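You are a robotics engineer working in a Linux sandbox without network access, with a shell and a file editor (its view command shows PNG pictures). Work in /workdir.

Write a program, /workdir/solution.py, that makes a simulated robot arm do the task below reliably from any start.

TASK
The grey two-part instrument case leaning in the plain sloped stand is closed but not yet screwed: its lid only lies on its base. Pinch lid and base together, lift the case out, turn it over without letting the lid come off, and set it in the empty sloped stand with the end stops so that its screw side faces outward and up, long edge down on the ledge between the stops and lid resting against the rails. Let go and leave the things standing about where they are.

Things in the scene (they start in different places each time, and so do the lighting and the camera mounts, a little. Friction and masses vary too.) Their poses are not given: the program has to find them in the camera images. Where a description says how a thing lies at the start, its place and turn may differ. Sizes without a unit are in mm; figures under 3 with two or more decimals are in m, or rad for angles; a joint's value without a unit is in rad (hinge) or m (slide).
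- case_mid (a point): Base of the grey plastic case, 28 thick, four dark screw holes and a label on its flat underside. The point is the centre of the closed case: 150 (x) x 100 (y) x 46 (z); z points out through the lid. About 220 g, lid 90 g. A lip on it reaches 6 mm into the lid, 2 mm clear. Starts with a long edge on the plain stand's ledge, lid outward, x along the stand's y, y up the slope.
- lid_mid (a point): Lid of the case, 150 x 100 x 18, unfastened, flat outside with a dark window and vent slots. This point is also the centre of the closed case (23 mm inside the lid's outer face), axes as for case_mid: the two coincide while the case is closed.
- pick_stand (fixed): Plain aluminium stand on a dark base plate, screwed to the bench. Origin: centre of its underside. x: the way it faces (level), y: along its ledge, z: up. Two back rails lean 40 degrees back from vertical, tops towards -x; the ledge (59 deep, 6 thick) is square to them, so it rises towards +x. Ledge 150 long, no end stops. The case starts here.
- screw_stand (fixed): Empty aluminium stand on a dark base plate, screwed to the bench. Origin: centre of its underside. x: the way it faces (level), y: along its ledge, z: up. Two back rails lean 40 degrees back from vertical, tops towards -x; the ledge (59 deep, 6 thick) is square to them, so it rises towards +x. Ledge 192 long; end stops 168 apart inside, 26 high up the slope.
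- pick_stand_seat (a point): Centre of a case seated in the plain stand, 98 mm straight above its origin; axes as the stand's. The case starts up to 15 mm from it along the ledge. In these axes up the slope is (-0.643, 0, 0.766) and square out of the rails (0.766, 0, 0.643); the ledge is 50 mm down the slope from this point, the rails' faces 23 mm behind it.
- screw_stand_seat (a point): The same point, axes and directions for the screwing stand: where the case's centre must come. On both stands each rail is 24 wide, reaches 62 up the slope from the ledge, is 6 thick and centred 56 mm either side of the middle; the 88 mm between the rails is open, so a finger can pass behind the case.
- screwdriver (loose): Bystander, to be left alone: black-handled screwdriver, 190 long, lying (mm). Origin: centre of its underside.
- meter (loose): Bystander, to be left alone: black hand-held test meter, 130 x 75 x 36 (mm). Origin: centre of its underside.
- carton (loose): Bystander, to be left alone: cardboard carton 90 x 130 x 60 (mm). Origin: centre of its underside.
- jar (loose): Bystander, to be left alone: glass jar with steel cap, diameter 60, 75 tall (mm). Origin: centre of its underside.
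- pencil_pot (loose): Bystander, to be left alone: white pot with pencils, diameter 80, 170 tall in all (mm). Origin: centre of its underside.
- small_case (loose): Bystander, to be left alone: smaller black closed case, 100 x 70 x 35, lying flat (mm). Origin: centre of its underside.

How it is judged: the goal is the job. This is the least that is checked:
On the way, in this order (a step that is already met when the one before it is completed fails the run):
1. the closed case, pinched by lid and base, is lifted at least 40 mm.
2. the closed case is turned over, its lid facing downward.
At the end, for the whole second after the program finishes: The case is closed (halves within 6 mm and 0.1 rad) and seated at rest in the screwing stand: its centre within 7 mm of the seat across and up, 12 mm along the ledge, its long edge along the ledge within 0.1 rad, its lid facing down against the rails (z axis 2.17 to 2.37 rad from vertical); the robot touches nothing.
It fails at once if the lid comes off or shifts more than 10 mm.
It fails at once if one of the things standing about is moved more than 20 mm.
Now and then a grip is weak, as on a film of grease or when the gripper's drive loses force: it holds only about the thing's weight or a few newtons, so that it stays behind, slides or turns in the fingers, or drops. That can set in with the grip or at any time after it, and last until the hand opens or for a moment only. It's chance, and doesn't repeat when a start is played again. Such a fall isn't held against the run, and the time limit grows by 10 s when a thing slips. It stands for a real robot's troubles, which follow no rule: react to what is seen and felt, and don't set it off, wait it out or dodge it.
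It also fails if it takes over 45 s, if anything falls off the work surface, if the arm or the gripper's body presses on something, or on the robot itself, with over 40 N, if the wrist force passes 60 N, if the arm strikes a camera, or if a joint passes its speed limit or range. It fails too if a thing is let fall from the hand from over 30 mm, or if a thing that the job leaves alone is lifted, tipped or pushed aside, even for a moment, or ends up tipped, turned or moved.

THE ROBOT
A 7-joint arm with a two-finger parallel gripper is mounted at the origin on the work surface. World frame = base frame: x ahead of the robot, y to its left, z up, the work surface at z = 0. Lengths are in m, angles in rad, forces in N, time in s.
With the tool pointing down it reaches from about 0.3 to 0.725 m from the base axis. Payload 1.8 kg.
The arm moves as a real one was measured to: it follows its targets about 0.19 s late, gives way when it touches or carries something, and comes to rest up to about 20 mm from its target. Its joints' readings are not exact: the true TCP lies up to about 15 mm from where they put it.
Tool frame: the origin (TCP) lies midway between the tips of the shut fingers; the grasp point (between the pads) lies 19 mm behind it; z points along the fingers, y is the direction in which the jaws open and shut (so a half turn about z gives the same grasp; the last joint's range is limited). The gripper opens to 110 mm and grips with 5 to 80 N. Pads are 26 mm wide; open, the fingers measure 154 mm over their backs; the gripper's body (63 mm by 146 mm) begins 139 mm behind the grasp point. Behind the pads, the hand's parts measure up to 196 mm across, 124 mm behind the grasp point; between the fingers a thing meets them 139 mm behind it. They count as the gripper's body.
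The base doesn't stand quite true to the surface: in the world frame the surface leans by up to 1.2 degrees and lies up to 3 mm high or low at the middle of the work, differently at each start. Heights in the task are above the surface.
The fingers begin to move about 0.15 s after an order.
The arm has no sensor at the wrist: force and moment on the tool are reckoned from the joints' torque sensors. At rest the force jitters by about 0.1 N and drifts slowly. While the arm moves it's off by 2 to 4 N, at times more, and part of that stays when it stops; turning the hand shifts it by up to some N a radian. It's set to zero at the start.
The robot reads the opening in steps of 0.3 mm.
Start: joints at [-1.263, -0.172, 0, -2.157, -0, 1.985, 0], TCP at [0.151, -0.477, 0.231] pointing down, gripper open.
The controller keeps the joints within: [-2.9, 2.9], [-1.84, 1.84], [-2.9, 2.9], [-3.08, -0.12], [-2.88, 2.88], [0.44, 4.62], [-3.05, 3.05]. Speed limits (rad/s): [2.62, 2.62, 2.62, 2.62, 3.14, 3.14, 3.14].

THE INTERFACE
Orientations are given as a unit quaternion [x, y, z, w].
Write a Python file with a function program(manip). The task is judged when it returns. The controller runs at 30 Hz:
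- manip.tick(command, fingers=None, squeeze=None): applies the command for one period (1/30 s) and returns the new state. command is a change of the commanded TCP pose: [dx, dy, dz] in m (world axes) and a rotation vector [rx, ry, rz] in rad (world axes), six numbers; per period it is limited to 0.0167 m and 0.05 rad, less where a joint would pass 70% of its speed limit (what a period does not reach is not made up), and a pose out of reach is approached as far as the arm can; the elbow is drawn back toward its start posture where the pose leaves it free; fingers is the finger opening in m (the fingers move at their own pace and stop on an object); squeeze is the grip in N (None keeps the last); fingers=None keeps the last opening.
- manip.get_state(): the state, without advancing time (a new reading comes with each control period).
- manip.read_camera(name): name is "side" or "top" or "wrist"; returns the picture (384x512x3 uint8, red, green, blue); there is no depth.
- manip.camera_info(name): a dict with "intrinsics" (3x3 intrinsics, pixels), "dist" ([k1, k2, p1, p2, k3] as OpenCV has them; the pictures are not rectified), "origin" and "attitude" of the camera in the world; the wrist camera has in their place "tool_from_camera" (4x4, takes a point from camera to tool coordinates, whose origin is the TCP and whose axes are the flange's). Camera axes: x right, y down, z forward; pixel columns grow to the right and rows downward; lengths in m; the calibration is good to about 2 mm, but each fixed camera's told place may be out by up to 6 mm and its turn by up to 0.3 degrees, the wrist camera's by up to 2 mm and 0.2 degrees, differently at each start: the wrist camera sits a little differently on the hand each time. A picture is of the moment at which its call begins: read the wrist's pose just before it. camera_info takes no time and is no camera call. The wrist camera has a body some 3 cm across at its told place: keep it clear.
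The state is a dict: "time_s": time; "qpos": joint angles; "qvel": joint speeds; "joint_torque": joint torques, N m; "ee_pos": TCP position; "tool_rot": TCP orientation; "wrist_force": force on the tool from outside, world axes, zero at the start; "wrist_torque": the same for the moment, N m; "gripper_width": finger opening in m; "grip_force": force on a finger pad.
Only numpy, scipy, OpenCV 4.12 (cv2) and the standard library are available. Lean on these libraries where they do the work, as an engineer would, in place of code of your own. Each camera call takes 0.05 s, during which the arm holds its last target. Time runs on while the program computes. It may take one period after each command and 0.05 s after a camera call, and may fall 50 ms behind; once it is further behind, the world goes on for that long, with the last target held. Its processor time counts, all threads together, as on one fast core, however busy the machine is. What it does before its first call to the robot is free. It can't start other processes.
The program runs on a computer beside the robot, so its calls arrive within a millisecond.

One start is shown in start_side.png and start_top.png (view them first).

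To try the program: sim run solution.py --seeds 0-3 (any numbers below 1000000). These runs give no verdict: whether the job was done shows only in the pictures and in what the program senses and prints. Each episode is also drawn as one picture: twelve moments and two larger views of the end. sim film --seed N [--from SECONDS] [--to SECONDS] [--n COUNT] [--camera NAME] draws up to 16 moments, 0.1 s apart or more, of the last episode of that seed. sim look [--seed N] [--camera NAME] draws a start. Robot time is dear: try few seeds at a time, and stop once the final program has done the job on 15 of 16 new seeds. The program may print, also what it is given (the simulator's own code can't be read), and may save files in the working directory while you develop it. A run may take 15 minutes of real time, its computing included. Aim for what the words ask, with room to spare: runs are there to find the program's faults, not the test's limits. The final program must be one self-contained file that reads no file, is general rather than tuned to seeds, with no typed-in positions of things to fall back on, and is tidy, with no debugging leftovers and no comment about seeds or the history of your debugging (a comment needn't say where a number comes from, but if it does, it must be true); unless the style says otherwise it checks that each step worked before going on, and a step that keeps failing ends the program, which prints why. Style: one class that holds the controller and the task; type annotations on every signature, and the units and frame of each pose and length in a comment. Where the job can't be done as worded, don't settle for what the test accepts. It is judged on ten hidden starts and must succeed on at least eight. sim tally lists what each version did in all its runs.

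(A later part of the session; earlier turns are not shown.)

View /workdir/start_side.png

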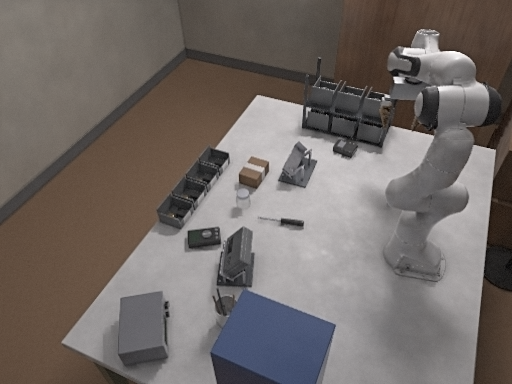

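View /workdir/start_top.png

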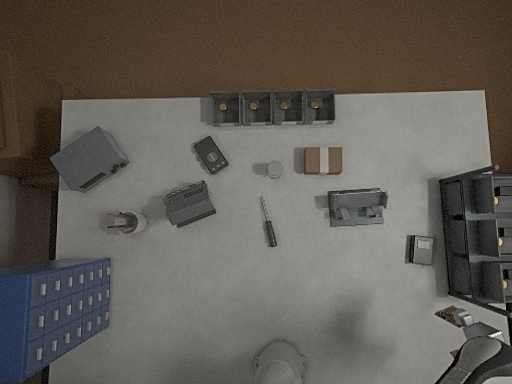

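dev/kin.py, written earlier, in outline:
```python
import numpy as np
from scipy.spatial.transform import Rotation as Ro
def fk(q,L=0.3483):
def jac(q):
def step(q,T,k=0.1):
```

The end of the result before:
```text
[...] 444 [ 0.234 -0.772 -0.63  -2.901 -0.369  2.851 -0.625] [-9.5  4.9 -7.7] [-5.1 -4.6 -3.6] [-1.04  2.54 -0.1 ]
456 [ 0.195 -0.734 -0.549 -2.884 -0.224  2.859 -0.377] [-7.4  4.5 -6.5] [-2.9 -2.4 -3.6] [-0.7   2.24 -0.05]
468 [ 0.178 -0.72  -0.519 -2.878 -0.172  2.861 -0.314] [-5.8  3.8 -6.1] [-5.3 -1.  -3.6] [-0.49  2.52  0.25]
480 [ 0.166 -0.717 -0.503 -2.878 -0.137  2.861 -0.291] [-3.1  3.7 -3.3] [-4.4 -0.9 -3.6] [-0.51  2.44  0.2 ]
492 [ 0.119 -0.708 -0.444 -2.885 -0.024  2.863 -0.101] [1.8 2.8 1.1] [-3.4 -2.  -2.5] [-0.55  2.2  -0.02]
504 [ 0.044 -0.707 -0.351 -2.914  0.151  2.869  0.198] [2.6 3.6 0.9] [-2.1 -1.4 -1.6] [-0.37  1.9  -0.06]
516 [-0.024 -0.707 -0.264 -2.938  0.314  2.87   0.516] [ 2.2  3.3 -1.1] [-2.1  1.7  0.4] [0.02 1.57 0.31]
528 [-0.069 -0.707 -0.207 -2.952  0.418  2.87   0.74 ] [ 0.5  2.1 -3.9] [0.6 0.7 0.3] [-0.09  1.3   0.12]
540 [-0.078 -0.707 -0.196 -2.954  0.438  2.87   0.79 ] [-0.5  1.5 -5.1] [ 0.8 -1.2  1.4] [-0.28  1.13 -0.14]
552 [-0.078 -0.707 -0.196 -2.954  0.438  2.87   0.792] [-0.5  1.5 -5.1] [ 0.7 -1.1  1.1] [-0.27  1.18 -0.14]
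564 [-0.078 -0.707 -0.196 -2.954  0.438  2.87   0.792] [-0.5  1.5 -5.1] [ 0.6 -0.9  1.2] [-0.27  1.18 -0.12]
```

```bash
cd /workdir/dev; cat > ident2.py <<'E'
from kin import *
import pickle
np.set_printoptions(precision=3,suppress=True,linewidth=170)
log,sh=pickle.load(open('../data/p1.pkl','rb'))
Qm=np.array([l[3]['qpos'] for l in log])
prev=None
for i in range(0,len(log)-6,10):
    q=Qm[i+3];E,F,J=jac(q);n=np.linalg.svd(J)[2][-1]
    if prev is not None and n@prev<0:n=-n
    prev=n
    print(i,n,'rate %.3f'%(n@(Qm[i+6]-Qm[i])*5),n*(Q0-q), '%.3f'%(n@(Q0-q)), '%.3f'%np.linalg.svd(J)[1][-1])
E
python3 ident2.py
```

```text
0 [ 0.717 -0.    -0.679  0.    -0.126 -0.     0.099] rate -0.001 [-0.  0. -0.  0. -0.  0. -0.] -0.000 0.198
10 [ 0.716  0.002 -0.678  0.    -0.131 -0.     0.103] rate 0.015 [-0.014  0.     0.012  0.    -0.     0.     0.002] -0.000 0.199
20 [ 0.713  0.014 -0.66  -0.    -0.184  0.002  0.149] rate 0.051 [-0.078  0.001  0.052 -0.     0.002  0.     0.014] -0.009 0.204
30 [ 0.706  0.038 -0.635 -0.002 -0.238  0.011  0.199] rate 0.092 [-0.177  0.007  0.1   -0.     0.011  0.     0.037] -0.022 0.206
40 [ 0.704  0.06  -0.625 -0.004 -0.254  0.019  0.213] rate 0.133 [-0.29   0.012  0.146 -0.001  0.02   0.001  0.058] -0.054 0.204
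50 [ 0.707  0.07  -0.627 -0.005 -0.245  0.019  0.203] rate 0.154 [-0.385  0.012  0.178 -0.     0.021  0.001  0.068] -0.106 0.199
60 [ 0.713  0.062 -0.641 -0.004 -0.214  0.017  0.174] rate 0.077 [-0.442  0.008  0.188 -0.     0.018  0.001  0.064] -0.164 0.195
70 [ 0.715  0.055 -0.645 -0.004 -0.205  0.016  0.166] rate 0.125 [-0.46   0.006  0.174 -0.     0.017  0.001  0.062] -0.200 0.196
80 [ 0.715  0.048 -0.646 -0.004 -0.203  0.015  0.165] rate 0.095 [-0.485  0.005  0.154 -0.     0.016  0.001  0.061] -0.247 0.197
90 [ 0.716  0.046 -0.647 -0.004 -0.201  0.015  0.164] rate 0.213 [-0.518  0.005  0.149 -0.     0.016  0.001  0.057] -0.290 0.198
100 [ 0.714  0.059 -0.639 -0.004 -0.215  0.018  0.177] rate 0.171 [-0.592  0.008  0.173 -0.     0.019  0.001  0.039] -0.352 0.197
110 [ 0.71   0.086 -0.627 -0.006 -0.237  0.027  0.197] rate 0.199 [-0.675  0.014  0.224 -0.     0.028  0.002  0.006] -0.403 0.194
120 [ 0.709  0.106 -0.624 -0.007 -0.24   0.029  0.197] rate 0.232 [-0.761  0.016  0.277 -0.     0.031  0.002 -0.035] -0.470 0.187
130 [ 0.716  0.093 -0.645 -0.005 -0.194  0.022  0.155] rate 0.267 [-0.845  0.007  0.321  0.     0.024  0.001 -0.054] -0.546 0.177
140 [ 0.72   0.065 -0.668 -0.003 -0.139  0.012  0.108] rate 0.189 [-0.903 -0.     0.333  0.     0.013  0.001 -0.048] -0.604 0.171
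150 [ 0.72   0.053 -0.674 -0.002 -0.124  0.009  0.096] rate 0.225 [-0.941 -0.001  0.303  0.     0.01   0.001 -0.044] -0.671 0.174
160 [ 0.72   0.045 -0.676 -0.002 -0.12   0.008  0.093] rate 0.166 [-0.982 -0.001  0.268  0.     0.009  0.    -0.043] -0.748 0.178
170 [ 0.72   0.041 -0.676 -0.001 -0.117  0.004  0.091] rate 0.193 [-1.019 -0.001  0.247  0.     0.004  0.    -0.041] -0.808 0.179
180 [ 0.718  0.043 -0.675  0.001 -0.13  -0.005  0.1  ] rate 0.177 [-1.068 -0.     0.236 -0.    -0.005 -0.    -0.034] -0.872 0.182
190 [ 0.708  0.06  -0.659  0.006 -0.197 -0.023  0.149] rate 0.151 [-1.11   0.004  0.224  0.    -0.028  0.003 -0.027] -0.935 0.190
200 [ 0.673  0.079 -0.629  0.015 -0.302 -0.058  0.224] rate 0.112 [-1.108  0.013  0.203  0.004 -0.08   0.017  0.002] -0.949 0.197
210 [ 0.604  0.086 -0.589  0.03  -0.421 -0.103  0.303] rate 0.056 [-1.031  0.024  0.17   0.013 -0.167  0.05   0.061] -0.881 0.185
220 [ 0.514  0.08  -0.542  0.047 -0.527 -0.138  0.371] rate -0.004 [-0.891  0.029  0.132  0.028 -0.278  0.094  0.136] -0.749 0.150
230 [ 0.439  0.072 -0.5    0.061 -0.594 -0.151  0.416] rate -0.007 [-0.76   0.03   0.105  0.042 -0.369  0.123  0.2  ] -0.630 0.123
240 [ 0.416  0.07  -0.487  0.064 -0.612 -0.152  0.429] rate -0.015 [-0.721  0.03   0.098  0.046 -0.392  0.128  0.22 ] -0.590 0.117
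250 [ 0.415  0.07  -0.486  0.064 -0.612 -0.152  0.429] rate -0.002 [-0.719  0.03   0.098  0.046 -0.392  0.128  0.222] -0.587 0.117
260 [ 0.415  0.07  -0.486  0.065 -0.612 -0.152  0.429] rate -0.001 [-0.719  0.03   0.098  0.046 -0.392  0.128  0.222] -0.586 0.117
270 [ 0.415  0.07  -0.486  0.065 -0.613 -0.152  0.43 ] rate -0.001 [-0.719  0.03   0.098  0.046 -0.392  0.128  0.223] -0.586 0.117
280 [ 0.414  0.07  -0.486  0.065 -0.613 -0.152  0.43 ] rate -0.003 [-0.718  0.03   0.098  0.046 -0.393  0.128  0.224] -0.585 0.116
290 [ 0.406  0.064 -0.482  0.065 -0.62  -0.152  0.433] rate 0.002 [-0.704  0.028  0.084  0.048 -0.397  0.129  0.237] -0.575 0.117
300 [ 0.374  0.038 -0.466  0.067 -0.644 -0.152  0.446] rate -0.011 [-0.646  0.019  0.027  0.052 -0.412  0.13   0.292] -0.538 0.117
310 [ 0.342 -0.002 -0.448  0.071 -0.666 -0.163  0.454] rate 0.116 [-0.581 -0.001 -0.056  0.06  -0.448  0.139  0.371] -0.517 0.115
320 [ 0.327 -0.056 -0.431  0.077 -0.675 -0.186  0.456] rate 0.068 [-0.538 -0.038 -0.153  0.068 -0.501  0.159  0.457] -0.547 0.110
330 [ 0.309 -0.11  -0.411  0.081 -0.682 -0.199  0.461] rate -0.024 [-0.492 -0.079 -0.229  0.071 -0.526  0.17   0.555] -0.530 0.110
340 [ 0.299 -0.16  -0.388  0.082 -0.682 -0.211  0.467] rate 0.001 [-0.47  -0.115 -0.278  0.069 -0.533  0.179  0.635] -0.514 0.117
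350 [ 0.293 -0.196 -0.368  0.083 -0.681 -0.22   0.469] rate -0.007 [-0.461 -0.141 -0.3    0.066 -0.533  0.184  0.682] -0.501 0.123
360 [ 0.292 -0.203 -0.365  0.083 -0.681 -0.222  0.47 ] rate -0.002 [-0.459 -0.145 -0.304  0.065 -0.532  0.185  0.692] -0.497 0.125
370 [ 0.292 -0.203 -0.365  0.083 -0.681 -0.221  0.47 ] rate -0.000 [-0.459 -0.145 -0.304  0.065 -0.532  0.185  0.692] -0.498 0.125
380 [ 0.292 -0.203 -0.365  0.083 -0.681 -0.221  0.47 ] rate 0.000 [-0.459 -0.145 -0.304  0.065 -0.532  0.185  0.692] -0.498 0.125
390 [ 0.292 -0.203 -0.365  0.083 -0.681 -0.221  0.47 ] rate -0.000 [-0.459 -0.145 -0.304  0.065 -0.532  0.185  0.692] -0.498 0.125
400 [ 0.292 -0.203 -0.365  0.083 -0.681 -0.221  0.47 ] rate 0.000 [-0.459 -0.145 -0.304  0.065 -0.532  0.185  0.692] -0.498 0.125
410 [ 0.292 -0.203 -0.365  0.083 -0.682 -0.219  0.471] rate 0.103 [-0.458 -0.143 -0.304  0.065 -0.528  0.183  0.666] -0.520 0.126
420 [ 0.284 -0.181 -0.368  0.076 -0.693 -0.186  0.48 ] rate 0.007 [-0.445 -0.125 -0.294  0.059 -0.473  0.156  0.583] -0.540 0.134
430 [ 0.274 -0.146 -0.375  0.063 -0.706 -0.137  0.491] rate -0.051 [-0.421 -0.094 -0.271  0.048 -0.381  0.116  0.459] -0.545 0.143
440 [ 0.265 -0.117 -0.381  0.047 -0.716 -0.091  0.498] rate -0.061 [-0.397 -0.071 -0.243  0.035 -0.275  0.078  0.324] -0.548 0.149
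450 [ 0.264 -0.101 -0.387  0.031 -0.718 -0.058  0.5  ] rate -0.064 [-0.388 -0.057 -0.219  0.023 -0.182  0.05   0.212] -0.560 0.152
460 [ 0.268 -0.094 -0.392  0.023 -0.717 -0.041  0.5  ] rate -0.058 [-0.387 -0.052 -0.206  0.017 -0.131  0.036  0.16 ] -0.564 0.152
470 [ 0.268 -0.092 -0.393  0.02  -0.717 -0.036  0.5  ] rate -0.047 [-0.386 -0.05  -0.202  0.015 -0.117  0.032  0.157] -0.551 0.152
480 [ 0.269 -0.089 -0.395  0.015 -0.717 -0.026  0.5  ] rate -0.059 [-0.382 -0.048 -0.194  0.01  -0.083  0.023  0.13 ] -0.544 0.152
490 [ 0.268 -0.081 -0.399  0.001 -0.717 -0.003  0.498] rate -0.077 [-0.369 -0.043 -0.175  0.001 -0.008  0.002  0.039] -0.553 0.149
500 [ 0.267 -0.071 -0.405 -0.017 -0.717  0.029  0.496] rate -0.070 [-0.35  -0.038 -0.145 -0.013  0.097 -0.026 -0.085] -0.559 0.142
510 [ 0.275 -0.065 -0.413 -0.034 -0.711  0.06   0.49 ] rate -0.018 [-0.344 -0.035 -0.117 -0.026  0.197 -0.053 -0.216] -0.594 0.135
520 [ 0.286 -0.06  -0.421 -0.046 -0.703  0.084  0.484] rate -0.000 [-0.346 -0.032 -0.095 -0.036  0.27  -0.074 -0.322] -0.635 0.128
530 [ 0.293 -0.057 -0.425 -0.051 -0.698  0.095  0.481] rate 0.008 [-0.348 -0.031 -0.084 -0.04   0.303 -0.084 -0.374] -0.658 0.125
540 [ 0.294 -0.057 -0.425 -0.051 -0.698  0.096  0.48 ] rate 0.002 [-0.348 -0.031 -0.083 -0.041  0.306 -0.085 -0.38 ] -0.662 0.124
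550 [ 0.294 -0.057 -0.425 -0.051 -0.698  0.096  0.48 ] rate 0.000 [-0.348 -0.031 -0.083 -0.041  0.306 -0.085 -0.38 ] -0.663 0.124
560 [ 0.294 -0.057 -0.425 -0.051 -0.698  0.096  0.48 ] rate 0.000 [-0.348 -0.031 -0.083 -0.041  0.306 -0.085 -0.38 ] -0.663 0.124
```

```bash
cd /workdir; python3 -c "
import pickle,cv2,numpy as np
log,sh=pickle.load(open('data/p1.pkl','rb'))
W=[s[2][...,::-1] for s in sh if s[0]=='wrist']
def c(i,x,y): return cv2.resize(np.clip(255*(W[i][y:y+230,x:x+230]/200.)**.7,0,255).astype('uint8'),None,fx=2.9,fy=2.9,interpolation=cv2.INTER_CUBIC)
cv2.imwrite('m.png',np.vstack([np.hstack([c(0,90,10),c(1,120,50),c(2,50,75)]),np.hstack([c(3,40,70),c(4,145,154),c(5,240,55)])]))"
```

View /workdir/m.png

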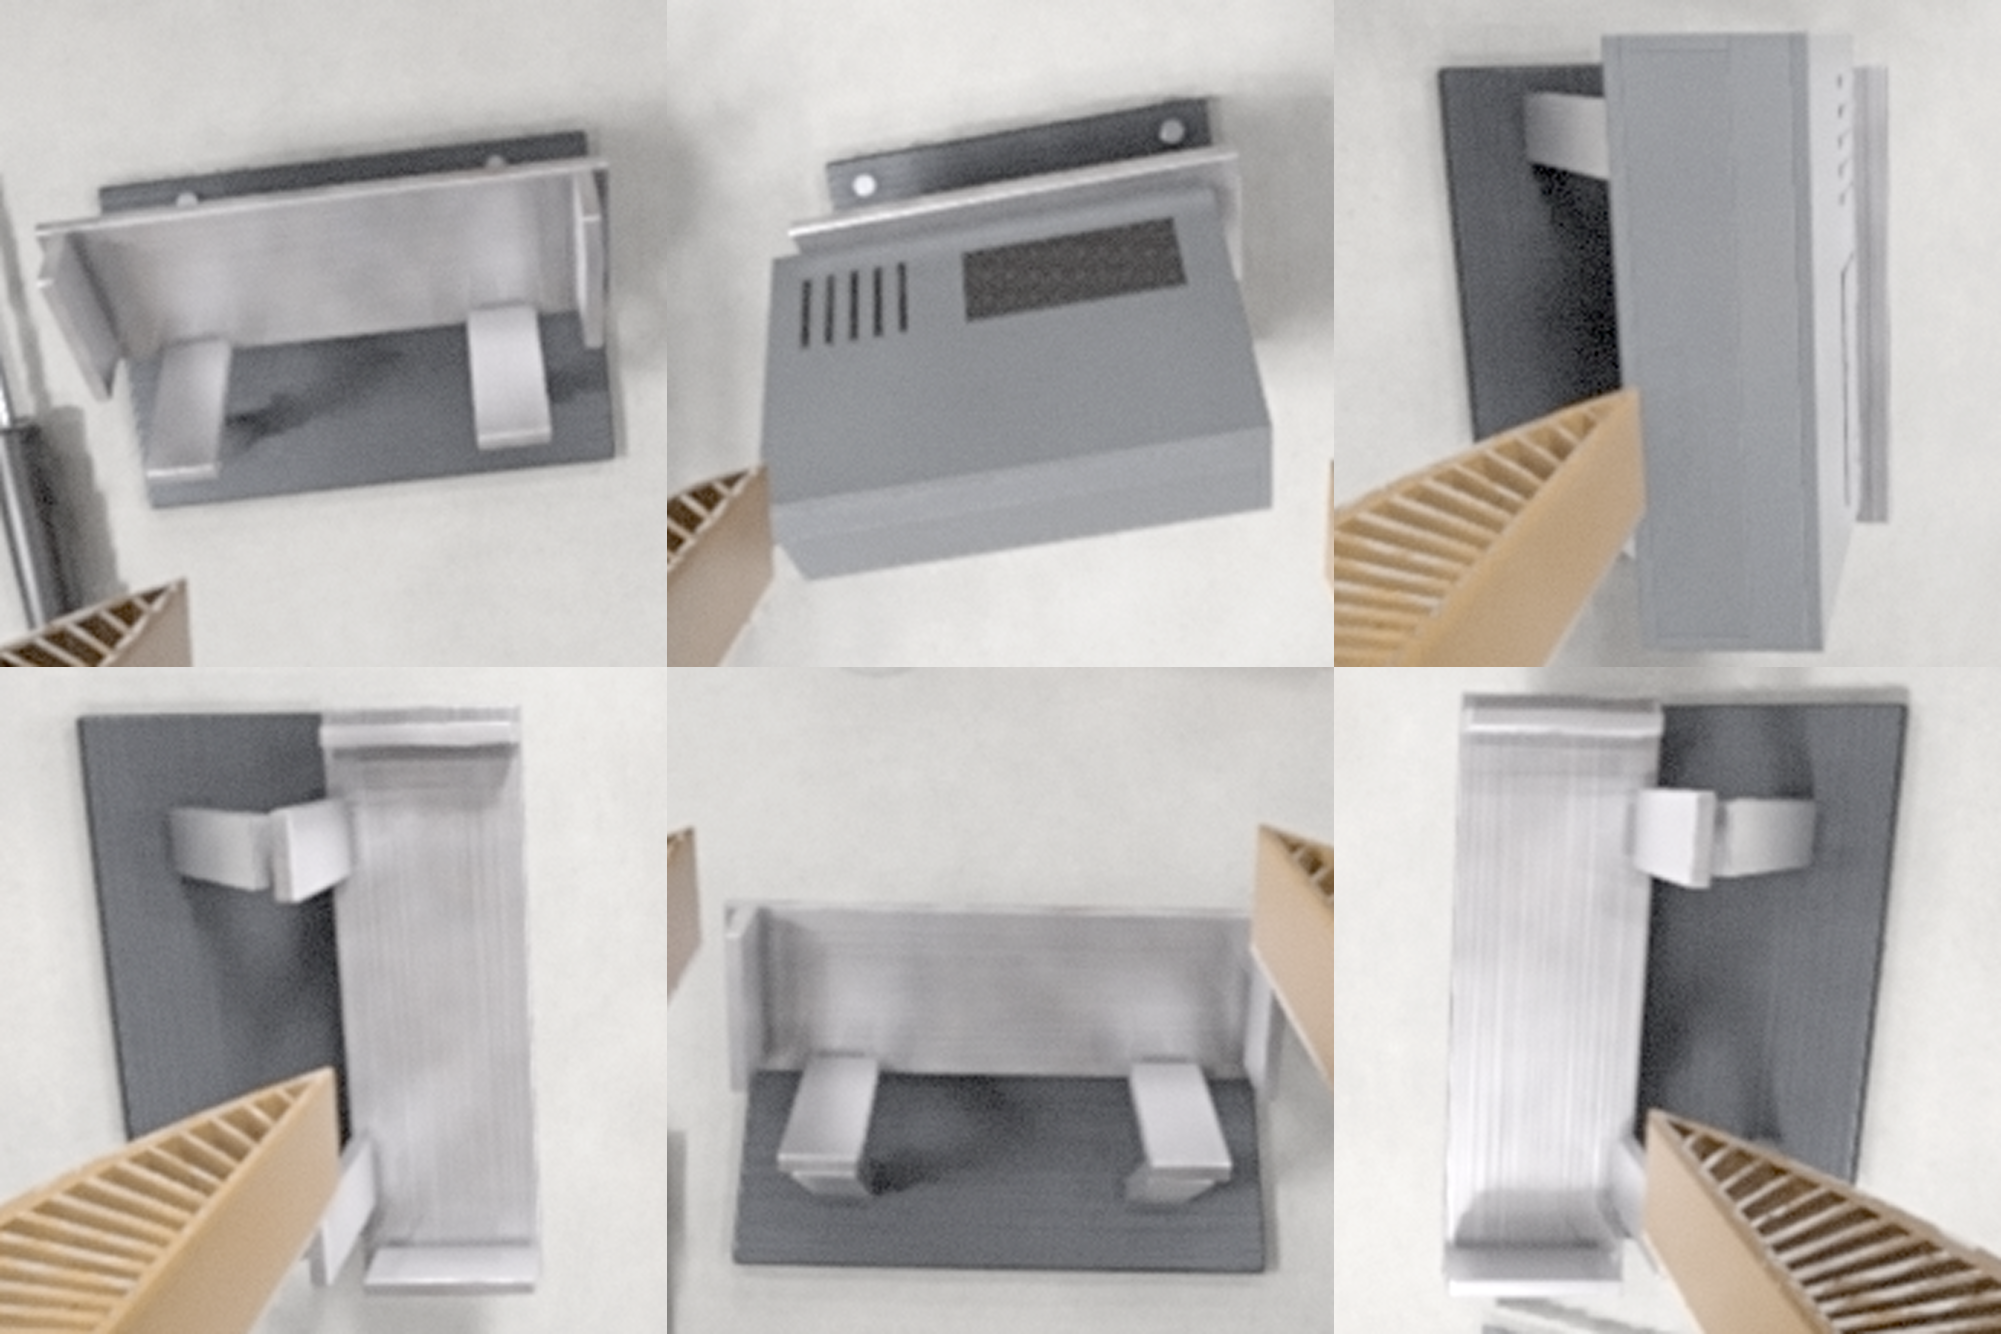

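```bash
cd /workdir/dev; cat > dims.py <<'E'
import pickle,cv2,numpy as np
from scipy.spatial.transform import Rotation as Ro
from scipy.optimize import least_squares
np.set_printoptions(precision=2,suppress=True,linewidth=170)
log,sh=pickle.load(open('../data/p1.pkl','rb'))
W=[s for s in sh if s[0]=='wrist']
crop={0:(90,10,0,0),1:(120,50,667,0),2:(50,75,1334,0),3:(40,70,0,667),4:(145,154,667,667),5:(240,55,1334,667)}
u=np.array([-.6428,0,.766]);n=np.array([.766,0,.6428])
def S(X,Y,Z): return np.array([0,X,98.])+Y*u+Z*n
names='xf xb hw pt zf zb so sf sb postx posty hw2 xf2 xb2 sl'.split();d0=[55,-55,88,6,30,-29,90,30,-29,-25,12,80,55,-55,10]
def obs(d):
    xf,xb,hw,pt,zf,zb,so,sf,sb,px,py,hw2,xf2,xb2,sl=d
    return {0:[((xf,hw,pt),100,188),((xf,-hw,pt),584,132),((xb,-hw,pt),614,457),((xb,hw,pt),153,507),(S(96,-50,zf),38,237),(S(-96,-50,zf),607,168),(S(96,-56,zf),37,227),(S(-96,-56,zf),607,159),
      (S(68,12,-23),147,469),(S(44,12,-23),219,463),(S(-44,12,-23),477,435),(S(-68,12,-23),550,429),(S(-44,12,-29),478,449),(S(-68,12,-29),550,443),(S(-84,-24,sb),585,346),(S(-so,-24,sb),602,345),(S(-84,-24,sf),584,218),(S(-so,-24,sf),600,217),(S(so,-24,sf),39,286),(S(84,-24,sb),112,396)],
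     3:[((xb,hw,pt),82,717),(S(68,12,-29),272,811),(S(68,12,-23),287,809),(S(44,12,-29),275,902),(S(44,12,-23),290,902),(S(so,-24,sb),322,727),(S(84,-24,sb),323,746),(S(so,-24,sf),517,722),(S(84,-24,sf),517,742),(S(96,-50,zf),521,708),(S(-so,-24,sb),366,1293),(S(-so,-24,sf),535,1294),((px,56+py,pt),170,808),((px,56-py,pt),176,876)],
     4:[((xb,hw,0),735,1263),((xb,-hw,0),1264,1273),(S(68,12,-23),779,1157),(S(44,12,-23),858,1159),(S(-44,12,-23),1147,1166),(S(-68,12,-23),1229,1167),(S(96,-50,zf),726,905),(S(so,-24,sb),731,1090),(S(44,-50,-23),878,1056),(S(-44,-50,-23),1130,1062)],
     5:[((xb,-hw,pt),1905,704),(S(-68,12,-29),1713,792),(S(-44,12,-29),1711,887),(S(-44,12,-23),1696,887),(S(-96,-50,zf),1463,694),(S(-84,-24,sf),1465,730),(S(-84,-24,sb),1661,733),(S(so,-24,sf),1450,1294),(S(so,-24,sb),1620,1295),((px,-56-py,pt),1815,800),((px,-56+py,pt),1813,868)],
     1:[((xf2,hw2,pt),828,162),((xf2,-hw2,pt),1208,97),(S(75,-56,zf),789,224),(S(-75,-56,zf),1235,146),(S(75+sl,50,23),773,508),(S(-75+sl,50,23),1270,424),(S(-75+sl,50,-23),1270,507),(S(75+sl,50,-23),808,579),(S(75+sl,-50,23),772,259),(S(-75+sl,-50,23),1214,187)],
     2:[((xb2,hw2,pt),1441,68),(S(75+sl,50,-23),1603,35),(S(75+sl,50,23),1806,33),(S(-75+sl,50,-23),1644,649),(S(-75+sl,50,23),1822,651),(S(75,-50,zf),1887,66),(S(-75,-50,zf),1888,521),(S(75+sl,-50,23),1853,36)]}
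def cam(i):
    s,ci=W[i][1],W[i][3];T=np.eye(4);T[:3,:3]=Ro.from_quat(s['tool_rot']).as_matrix();T[:3,3]=s['ee_pos'];return T@ci['tool_from_camera'],ci
def res(x):
    O=obs(x[36:]);r=[]
    for i in range(6):
        C,ci=cam(i);p=x[6*i:6*i+6]
        P=Ro.from_rotvec(p[3:]).apply(np.array([o[0] for o in O[i]])/1e3)+p[:3]/1e3
        uv=cv2.projectPoints((P-C[:3,3])@C[:3,:3],np.zeros(3),np.zeros(3),ci['intrinsics'],ci['dist'])[0][:,0]
        c=crop[i];m=(np.array([o[1:] for o in O[i]])-c[2:]+.5)/2.9-.5+c[:2]
        r.append((uv-m).ravel())
    return np.concatenate(r)
a=[500,-90,0,0,0,.1];b=[450,280,0,0,0,.2]
s=least_squares(res,np.r_[a,b,b,a,a,a,d0],loss='soft_l1',f_scale=.4,x_scale='jac')
for i in range(6):print(s.x[6*i:6*i+3],np.degrees(s.x[6*i+3:6*i+6]))
print(dict(zip(names,s.x[36:].round(1).tolist())));print(s.fun.round(1))
E
python3 dims.py
```

```text
[ 489.16 -104.64   -2.48] [-0.2  -0.61  5.37]
[444.37 263.65   3.33] [-0.61 -0.39 10.1 ]
[441.88 275.03   7.38] [ 0.46 -0.61 10.68]
[495.9  -94.74   1.01] [ 0.19 -1.68  5.63]
[492.5  -94.08   1.06] [ 0.25 -1.21  5.81]
[494.03 -91.67   0.7 ] [ 0.79 -1.21  6.24]
{'xf': 76.0, 'xb': -53.7, 'hw': 96.3, 'pt': 4.1, 'zf': 32.4, 'zb': -68.4, 'so': 90.1, 'sf': 34.1, 'sb': -22.4, 'postx': -29.5, 'posty': 10.9, 'hw2': 75.6, 'xf2': 78.2, 'xb2': -52.8, 'sl': 9.0}
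[-0.2  0.2  0.3 -0.2 -0.2  0.1  0.  -0.1 -0.4 -0.5  0.3  0.2  1.  -1.  -0.5 -0.5  0.5  1.3 -0.3  0.7  0.3  0.7 -0.2  0.1  0.5 -0.2  0.  -0.7 -0.3  0.2 -0.2 -0.1 -1.1
  0.2  0.1 -0.1 -0.  -1.5  1.1  0.9 -0.1  0.4 -0.4 -0.2  1.9 -0.5 -0.4  0.1 -4.9 -0.3  0.2  0.7  0.3  0.4  0.2  0.1  1.8 -0.1 -1.  -1.  -0.  -0.1 -0.3  0.1  0.5  0.3
 -0.6 -0.8  0.4 -0.1 -0.8 -0.   0.4  1.5  0.1 -0.1  0.1 -0.5 -1.8  0.1  0.6  0.6 -0.3 -0.4  2.  -0.6  0.3  0.1  0.5  0.9 -0.8  0.1 -0.5  0.6 -0.7 -1.3 -0.1  0.6  1.1
  0.1 -0.1 -0.2  0.1 -0.6  0.3 -0.3 -0.4  0.4 -0.3 -0.1 -0.2  0.   1.  -0.1  0.2 -0.  -0.6  0.2  0.2  0.   0.2  0.1 -0.2 -0.1  0.1  0.   1.6  0.8 -0.  -0.3 -2.5 -0.5
 -0.  -0.1  0.3  0.1 -0.3  0.9 -1.1  0.3  0.5 -0.2  0.9 -0.2 -0.6 -0.1]
```

```bash
cd /workdir/dev; cat > vis.py <<'E'
from __future__ import annotations
import itertools
from typing import Any
import cv2
import numpy as np
from scipy.spatial.transform import Rotation

Array = np.ndarray
Box = tuple[Array, Array, str]
View = dict[str, Any]
SHADE = {"bench": 1.0, "plate": 0.3, "metal": 0.8, "case": 0.5, "hand": 0.0}
CASE_HALF = np.array([0.075, 0.050, 0.023])

def pose(position: Any = (0, 0, 0), rotvec: Any = (0, 0, 0)) -> Array:
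    result = np.eye(4)
    result[:3, :3] = cv2.Rodrigues(np.asarray(rotvec, float))[0]
    result[:3, 3] = position
    return result

def inv(frame):
    return np.linalg.inv(frame)

def apply(frame, points):
    return points @ frame[:3, :3].T + frame[:3, 3]

s, c = np.sin(np.radians(40)), np.cos(np.radians(40))
SEAT = np.array([[0, -s, c, 0], [1, 0, 0, 0], [0, c, s, 0.098], [0, 0, 0, 1]])
SIGNS = np.array(list(itertools.product((-1, 1), repeat=3)))

def box(frame, x, y, z, material):
    low, high = np.sort([x, y, z]).T
    return frame @ pose((low + high) / 2), (high - low) / 2, material

D = dict(xb=-.053, xf=.077, pt=.005, zb=-.029, zf=.033, sb=-.023, px=-.0295, py=.011, hw=.096,so=.090)
def stand_model(with_stops, D=D):
    """seat frame"""
    half = D['hw'] if with_stops else 0.075
    foot = inv(SEAT)
    boxes = [box(foot, (D['xb'], D['xf']), (-half, half), (0, D['pt']), "plate")]
    for side in (-1, 1):
        boxes.append(box(foot, (D['px'], D['px']+.012), (side * (.056-D['py']), side * (0.056+D['py'])), (D['pt'], 0.068), "metal"))
    boxes.append(box(np.eye(4), (-half, half), (-0.056, -0.050), (D['zb'], D['zf']), "metal"))
    for side in (-1, 1):
        boxes.append(box(np.eye(4), (side * 0.044, side * 0.068), (-0.050, 0.012), (-0.029, -0.023), "metal"))
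        if with_stops:
            boxes.append(box(np.eye(4), (side * 0.084, side * D['so']), (-0.050, -0.024), (D['sb'], D['zf']), "metal"))
    return boxes
CASE_MODEL = [(np.eye(4), CASE_HALF, "case")]

def placed(frame, boxes):
    return [(frame @ centre, half, material) for centre, half, material in boxes]

def hand_model(tool, opening):
    return [box(tool, (-0.016, 0.016), (side * opening / 2, side * (opening / 2 + 0.045)), (-0.160, 0.002), "hand") for side in (-1, 1)]

def make_view(image, info, tool):
    if "tool_from_camera" in info:
        camera = tool @ info["tool_from_camera"]
    else:
        camera = pose(info["origin"], Rotation.from_quat(info["attitude"]).as_rotvec())
    smooth = cv2.GaussianBlur(image.astype(np.float32), (0, 0), 0.8)
    return {"camera": camera, "lens": (np.asarray(info["intrinsics"]), np.asarray(info["dist"])), "image": np.log(smooth + 20)}

def project(view, points):
    local = apply(inv(view["camera"]), points)
    (k, dist) = view["lens"]
    xy = local[..., :2] / local[..., 2:]
    r2 = np.minimum((xy ** 2).sum(-1, keepdims=True), 1.5)
    return xy * (1 + r2 * (dist[0] + r2 * (dist[1] + r2 * dist[4]))) * k[[0, 1], [0, 1]] + k[:2, 2]

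def cast(eye, points, boxes):
    """first box hit (len(boxes) if none) and the share of the way to the point"""
    reach = np.full((len(boxes) + 1, len(points)), 1e3)
    reach[-1] = 1e2
    for index, (centre, half, _) in enumerate(boxes):
        start = (eye - centre[:3, 3]) @ centre[:3, :3]
        rays = (points - eye) @ centre[:3, :3] + 1e-12
        a, b = (-half - start) / rays, (half - start) / rays
        enter, leave = np.minimum(a, b).max(1), np.maximum(a, b).min(1)
        reach[index] = np.where((enter < leave) & (enter > 0), enter, 1e3)
    return reach.argmin(0), reach.min(0)

def outline(view, target, others, spacing):
    points, tangents = [], []
    for centre, half, _ in target:
        for axis in range(3):
            count = max(1, int(2 * half[axis] / spacing))
            along = (2 * np.arange(count) + 1) / count - 1
            for corner in SIGNS[SIGNS[:, axis] > 0]:
                local = np.tile(corner.astype(float), (count, 1))
                local[:, axis] = along
                points.append(apply(centre, local * half))
                tangents.append(np.tile(centre[:3, axis], (count, 1)))
    points, tangents = np.vstack(points), np.vstack(tangents)
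    eye = view["camera"][:3, 3]
    across = np.cross(tangents, points - eye)
    across *= 0.0006 / np.linalg.norm(across, axis=1, keepdims=True)
    boxes = target + others
    materials = np.array([b[2] for b in boxes] + ["bench"])
    left, right = (materials[cast(eye, points + side * across, boxes)[0]] for side in (-1, 1))
    pixels = project(view, points)
    height, width = view["image"].shape[:2]
    keep = (cast(eye, points, boxes)[1] > 0.997) & (left != right)
    keep &= ((pixels > 4) & (pixels < [width - 5, height - 5])).all(1)
    along = project(view, points + 0.001 * tangents) - pixels
    normals = along[:, ::-1] * [-1, 1] / np.linalg.norm(along, axis=1, keepdims=True)
    normals *= np.sign(((project(view, points + across) - pixels) * normals).sum(1, keepdims=True))
    polarity = (left == "plate").astype(float) - (right == "plate")
    return points[keep], normals[keep], polarity[keep]

def edge_strength(view, pixels, normals, polarity, offsets):
    steps = np.r_[offsets[0] - 1, offsets[0]-.5, offsets, offsets[-1]+.5, offsets[-1] + 1]
    grid = (pixels[:, None] + steps[None, :, None] * normals[:, None]).astype(np.float32)
    profile = cv2.remap(view["image"], grid[..., 0], grid[..., 1], cv2.INTER_LINEAR, borderMode=cv2.BORDER_REPLICATE)
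    profile=np.exp(profile); 
    change = (profile[:, 4:] - profile[:, :-4])/np.exp(np.median(view["image"][::8,::8]))
    return np.where(polarity[:, None] == 0, np.sqrt((change ** 2).mean(2)), np.maximum(polarity[:, None] * change.mean(2), 0))

def match(view, points, normals, polarity, radius):
    offsets = np.arange(-radius, radius + 0.25, 0.5)
    strength = edge_strength(view, project(view, points), normals, polarity, offsets)
    best = (strength * np.exp(-0.5 * (offsets / radius) ** 2)).argmax(1).clip(1, len(offsets) - 2)
    before, peak, after = (strength[np.arange(len(best)), best + k] for k in (-1, 0, 1))
    shift = offsets[best] + 0.25 * np.clip((before - after) / np.minimum(before - 2 * peak + after, -1e-6), -2, 2)
    return shift, np.clip((peak - 0.015) / 0.08, 0, 1)*(np.abs(shift)<radius-.4)

def jacobian(view, frame, points, normals):
    local = apply(inv(frame), points)
    pixels = project(view, points)
    return np.stack([((project(view, apply(frame @ pose(d[:3], d[3:]), local)) - pixels) * normals).sum(1) / 1e-5 for d in 1e-5 * np.eye(6)], 1)

def fit(view, model, others, guess, sigma, radii=(8, 6, 4, 3, 2.5, 2.5), start=None):
    frame = guess if start is None else start
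    for radius in radii:
        points, normals, polarity = outline(view, placed(frame, model), others, 0.004)
        shift, weight = match(view, points, normals, polarity, radius)
        slope = jacobian(view, frame, points, normals)
        away = inv(frame) @ guess
        prior = np.r_[away[:3, 3], Rotation.from_matrix(away[:3, :3]).as_rotvec()]
        step = np.zeros(6)
        for scale in (radius, radius / 2, radius / 4, radius / 5):
            trust = 0.3*weight / (1 + ((shift - slope @ step) / scale) ** 2)**2
            step = np.linalg.solve(slope.T @ (trust[:, None] * slope) + np.diag(sigma ** -2.0), slope.T @ (trust * shift) + prior / sigma ** 2)
        frame = frame @ pose(step[:3], step[3:])
    support = float(((np.abs(shift - slope @ step) < 1) & (weight > 0.1)).mean())
    return frame, support

def overlay(image, view, boxes, others, z=2):
    im=cv2.resize(np.clip(255*(image[...,::-1]/200.)**.8,0,255).astype('uint8'),None,fx=z,fy=z,interpolation=cv2.INTER_CUBIC)
    p,n,pol=outline(view,boxes,others,.004)
    for q,k in zip(project(view,p),pol): cv2.circle(im,tuple((((q+.5)*z-.5)*16).astype(int).tolist()),16,(0,0,255) if k else (0,200,0),-1,cv2.LINE_AA,4)
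    return im
E
cat > dims2.py <<'E'
from vis import *
import pickle,time
from scipy.optimize import least_squares
np.set_printoptions(precision=2,suppress=True,linewidth=170)
log,sh=pickle.load(open('../data/p1.pkl','rb'))
W=[s for s in sh if s[0]=='wrist']
V=[];F=[];O=[]
for i in (0,3,4,5):
    _,s,im,ci=W[i];tool=pose(s['ee_pos'],Rotation.from_quat(s['tool_rot']).as_rotvec());v=make_view(im,ci,tool)
    g=pose([.489,-.1046,-.002] if i==0 else [.494,-.094,.001],[0,0,.1])@SEAT;o=hand_model(tool,.108)
    t=time.process_time();f,sup=fit(v,stand_model(True),o,g,np.r_[[.02]*3,[.03]*3]);print(time.process_time()-t,sup)
    V.append(v);F.append(f);O.append(o)
keys=['xb','xf','pt','zb','zf','sb','px','py','hw']
d=dict(D)
def near(p,boxes):
    # box index and normalised coordinates of each point
    L=np.array([apply(inv(c),p)/h for c,h,_ in boxes]);e=np.abs(np.sort(np.abs(L),2)[...,1:]-1).sum(2);k=e.argmin(0);return k,L[k,np.arange(len(p))]
for it in range(6):
    M=[]
    for v,f,o in zip(V,F,O):
        b=placed(f,stand_model(True,d));p,n,pol=outline(v,b,o,.002);sft,w=match(v,p,n,pol,4 if it<3 else 2.5);M.append((near(p,b),n,(project(v,p)*n).sum(1)+sft,w))
    def res(x):
        dd=dict(d,**{k:d[k]+e for k,e in zip(keys,x[24:])});r=[x[24:]*100]
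        for j,(v,f,((k,L),n,t,w)) in enumerate(zip(V,F,M)):
            b=placed(f@pose(x[6*j:6*j+3],x[6*j+3:6*j+6]),stand_model(True,dd));C=np.array([q[0] for q in b])[k];H=np.array([q[1] for q in b])[k]
            p=np.einsum('nij,nj->ni',C[:,:3,:3],L*H)+C[:,:3,3];r.append(((project(v,p)*n).sum(1)-t)*np.sqrt(w))
        return np.concatenate(r)
    s=least_squares(res,np.zeros(24+len(keys)),loss='cauchy',f_scale=.4,x_scale=1e-3,diff_step=None)
    x=s.x;d.update({k:d[k]+e for k,e in zip(keys,x[24:])});F=[f@pose(x[6*j:6*j+3],x[6*j+3:6*j+6]) for j,f in enumerate(F)]
    print({k:round(float(v*1e3),1) for k,v in d.items()},np.median(abs(s.fun)))
for f in F: g=f@inv(SEAT);print(g[:3,3]*1e3,Rotation.from_matrix(g[:3,:3]).as_rotvec(degrees=True))
cr={0:(90,10),3:(40,70),4:(145,154),5:(240,55)}
I=[overlay(W[i][2],v,placed(f,stand_model(True,d)),o,4)[cr[i][1]*4:cr[i][1]*4+920,cr[i][0]*4:cr[i][0]*4+920] for i,v,f,o in zip((0,3,4,5),V,F,O)]
cv2.imwrite('../m.png',np.vstack([np.hstack(I[:2]),np.hstack(I[2:])]))
E
python3 dims2.py
```

View /workdir/m.png

```text
0.05121626899999998 0.8628571428571429
0.056949630999999945 0.8033333333333333
0.059105511999999916 0.7823691460055097
0.059654873000000164 0.7746031746031746
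{'xb': -54.3, 'xf': 75.5, 'pt': 7.7, 'zb': -29.8, 'zf': 32.0, 'sb': -23.0, 'px': -29.9, 'py': 10.1, 'hw': 95.9, 'so': 90.0} 0.22088095824383203
{'xb': -54.1, 'xf': 75.5, 'pt': 7.5, 'zb': -29.8, 'zf': 31.7, 'sb': -23.3, 'px': -29.9, 'py': 10.1, 'hw': 95.9, 'so': 90.0} 0.23025553188438153
{'xb': -54.2, 'xf': 75.4, 'pt': 7.5, 'zb': -29.9, 'zf': 31.6, 'sb': -23.4, 'px': -30.0, 'py': 10.1, 'hw': 95.9, 'so': 90.0} 0.22209541799080057
{'xb': -54.0, 'xf': 75.7, 'pt': 7.4, 'zb': -29.7, 'zf': 31.8, 'sb': -23.3, 'px': -29.7, 'py': 10.1, 'hw': 95.9, 'so': 90.0} 0.18653338418489795
{'xb': -53.9, 'xf': 75.7, 'pt': 7.4, 'zb': -29.7, 'zf': 31.8, 'sb': -23.3, 'px': -29.7, 'py': 10.1, 'hw': 95.9, 'so': 90.0} 0.1986865673380933
{'xb': -53.9, 'xf': 75.7, 'pt': 7.4, 'zb': -29.6, 'zf': 31.8, 'sb': -23.2, 'px': -29.7, 'py': 10.1, 'hw': 95.9, 'so': 90.0} 0.20898695365565345
[ 489.66 -104.97    2.06] [-0.52 -0.33  5.39]
[494.43 -94.43   2.18] [ 0.48 -0.99  5.75]
[492.21 -93.81   3.23] [ 0.37 -0.47  6.1 ]
[493.23 -92.46   3.58] [ 0.56 -1.03  6.25]
```

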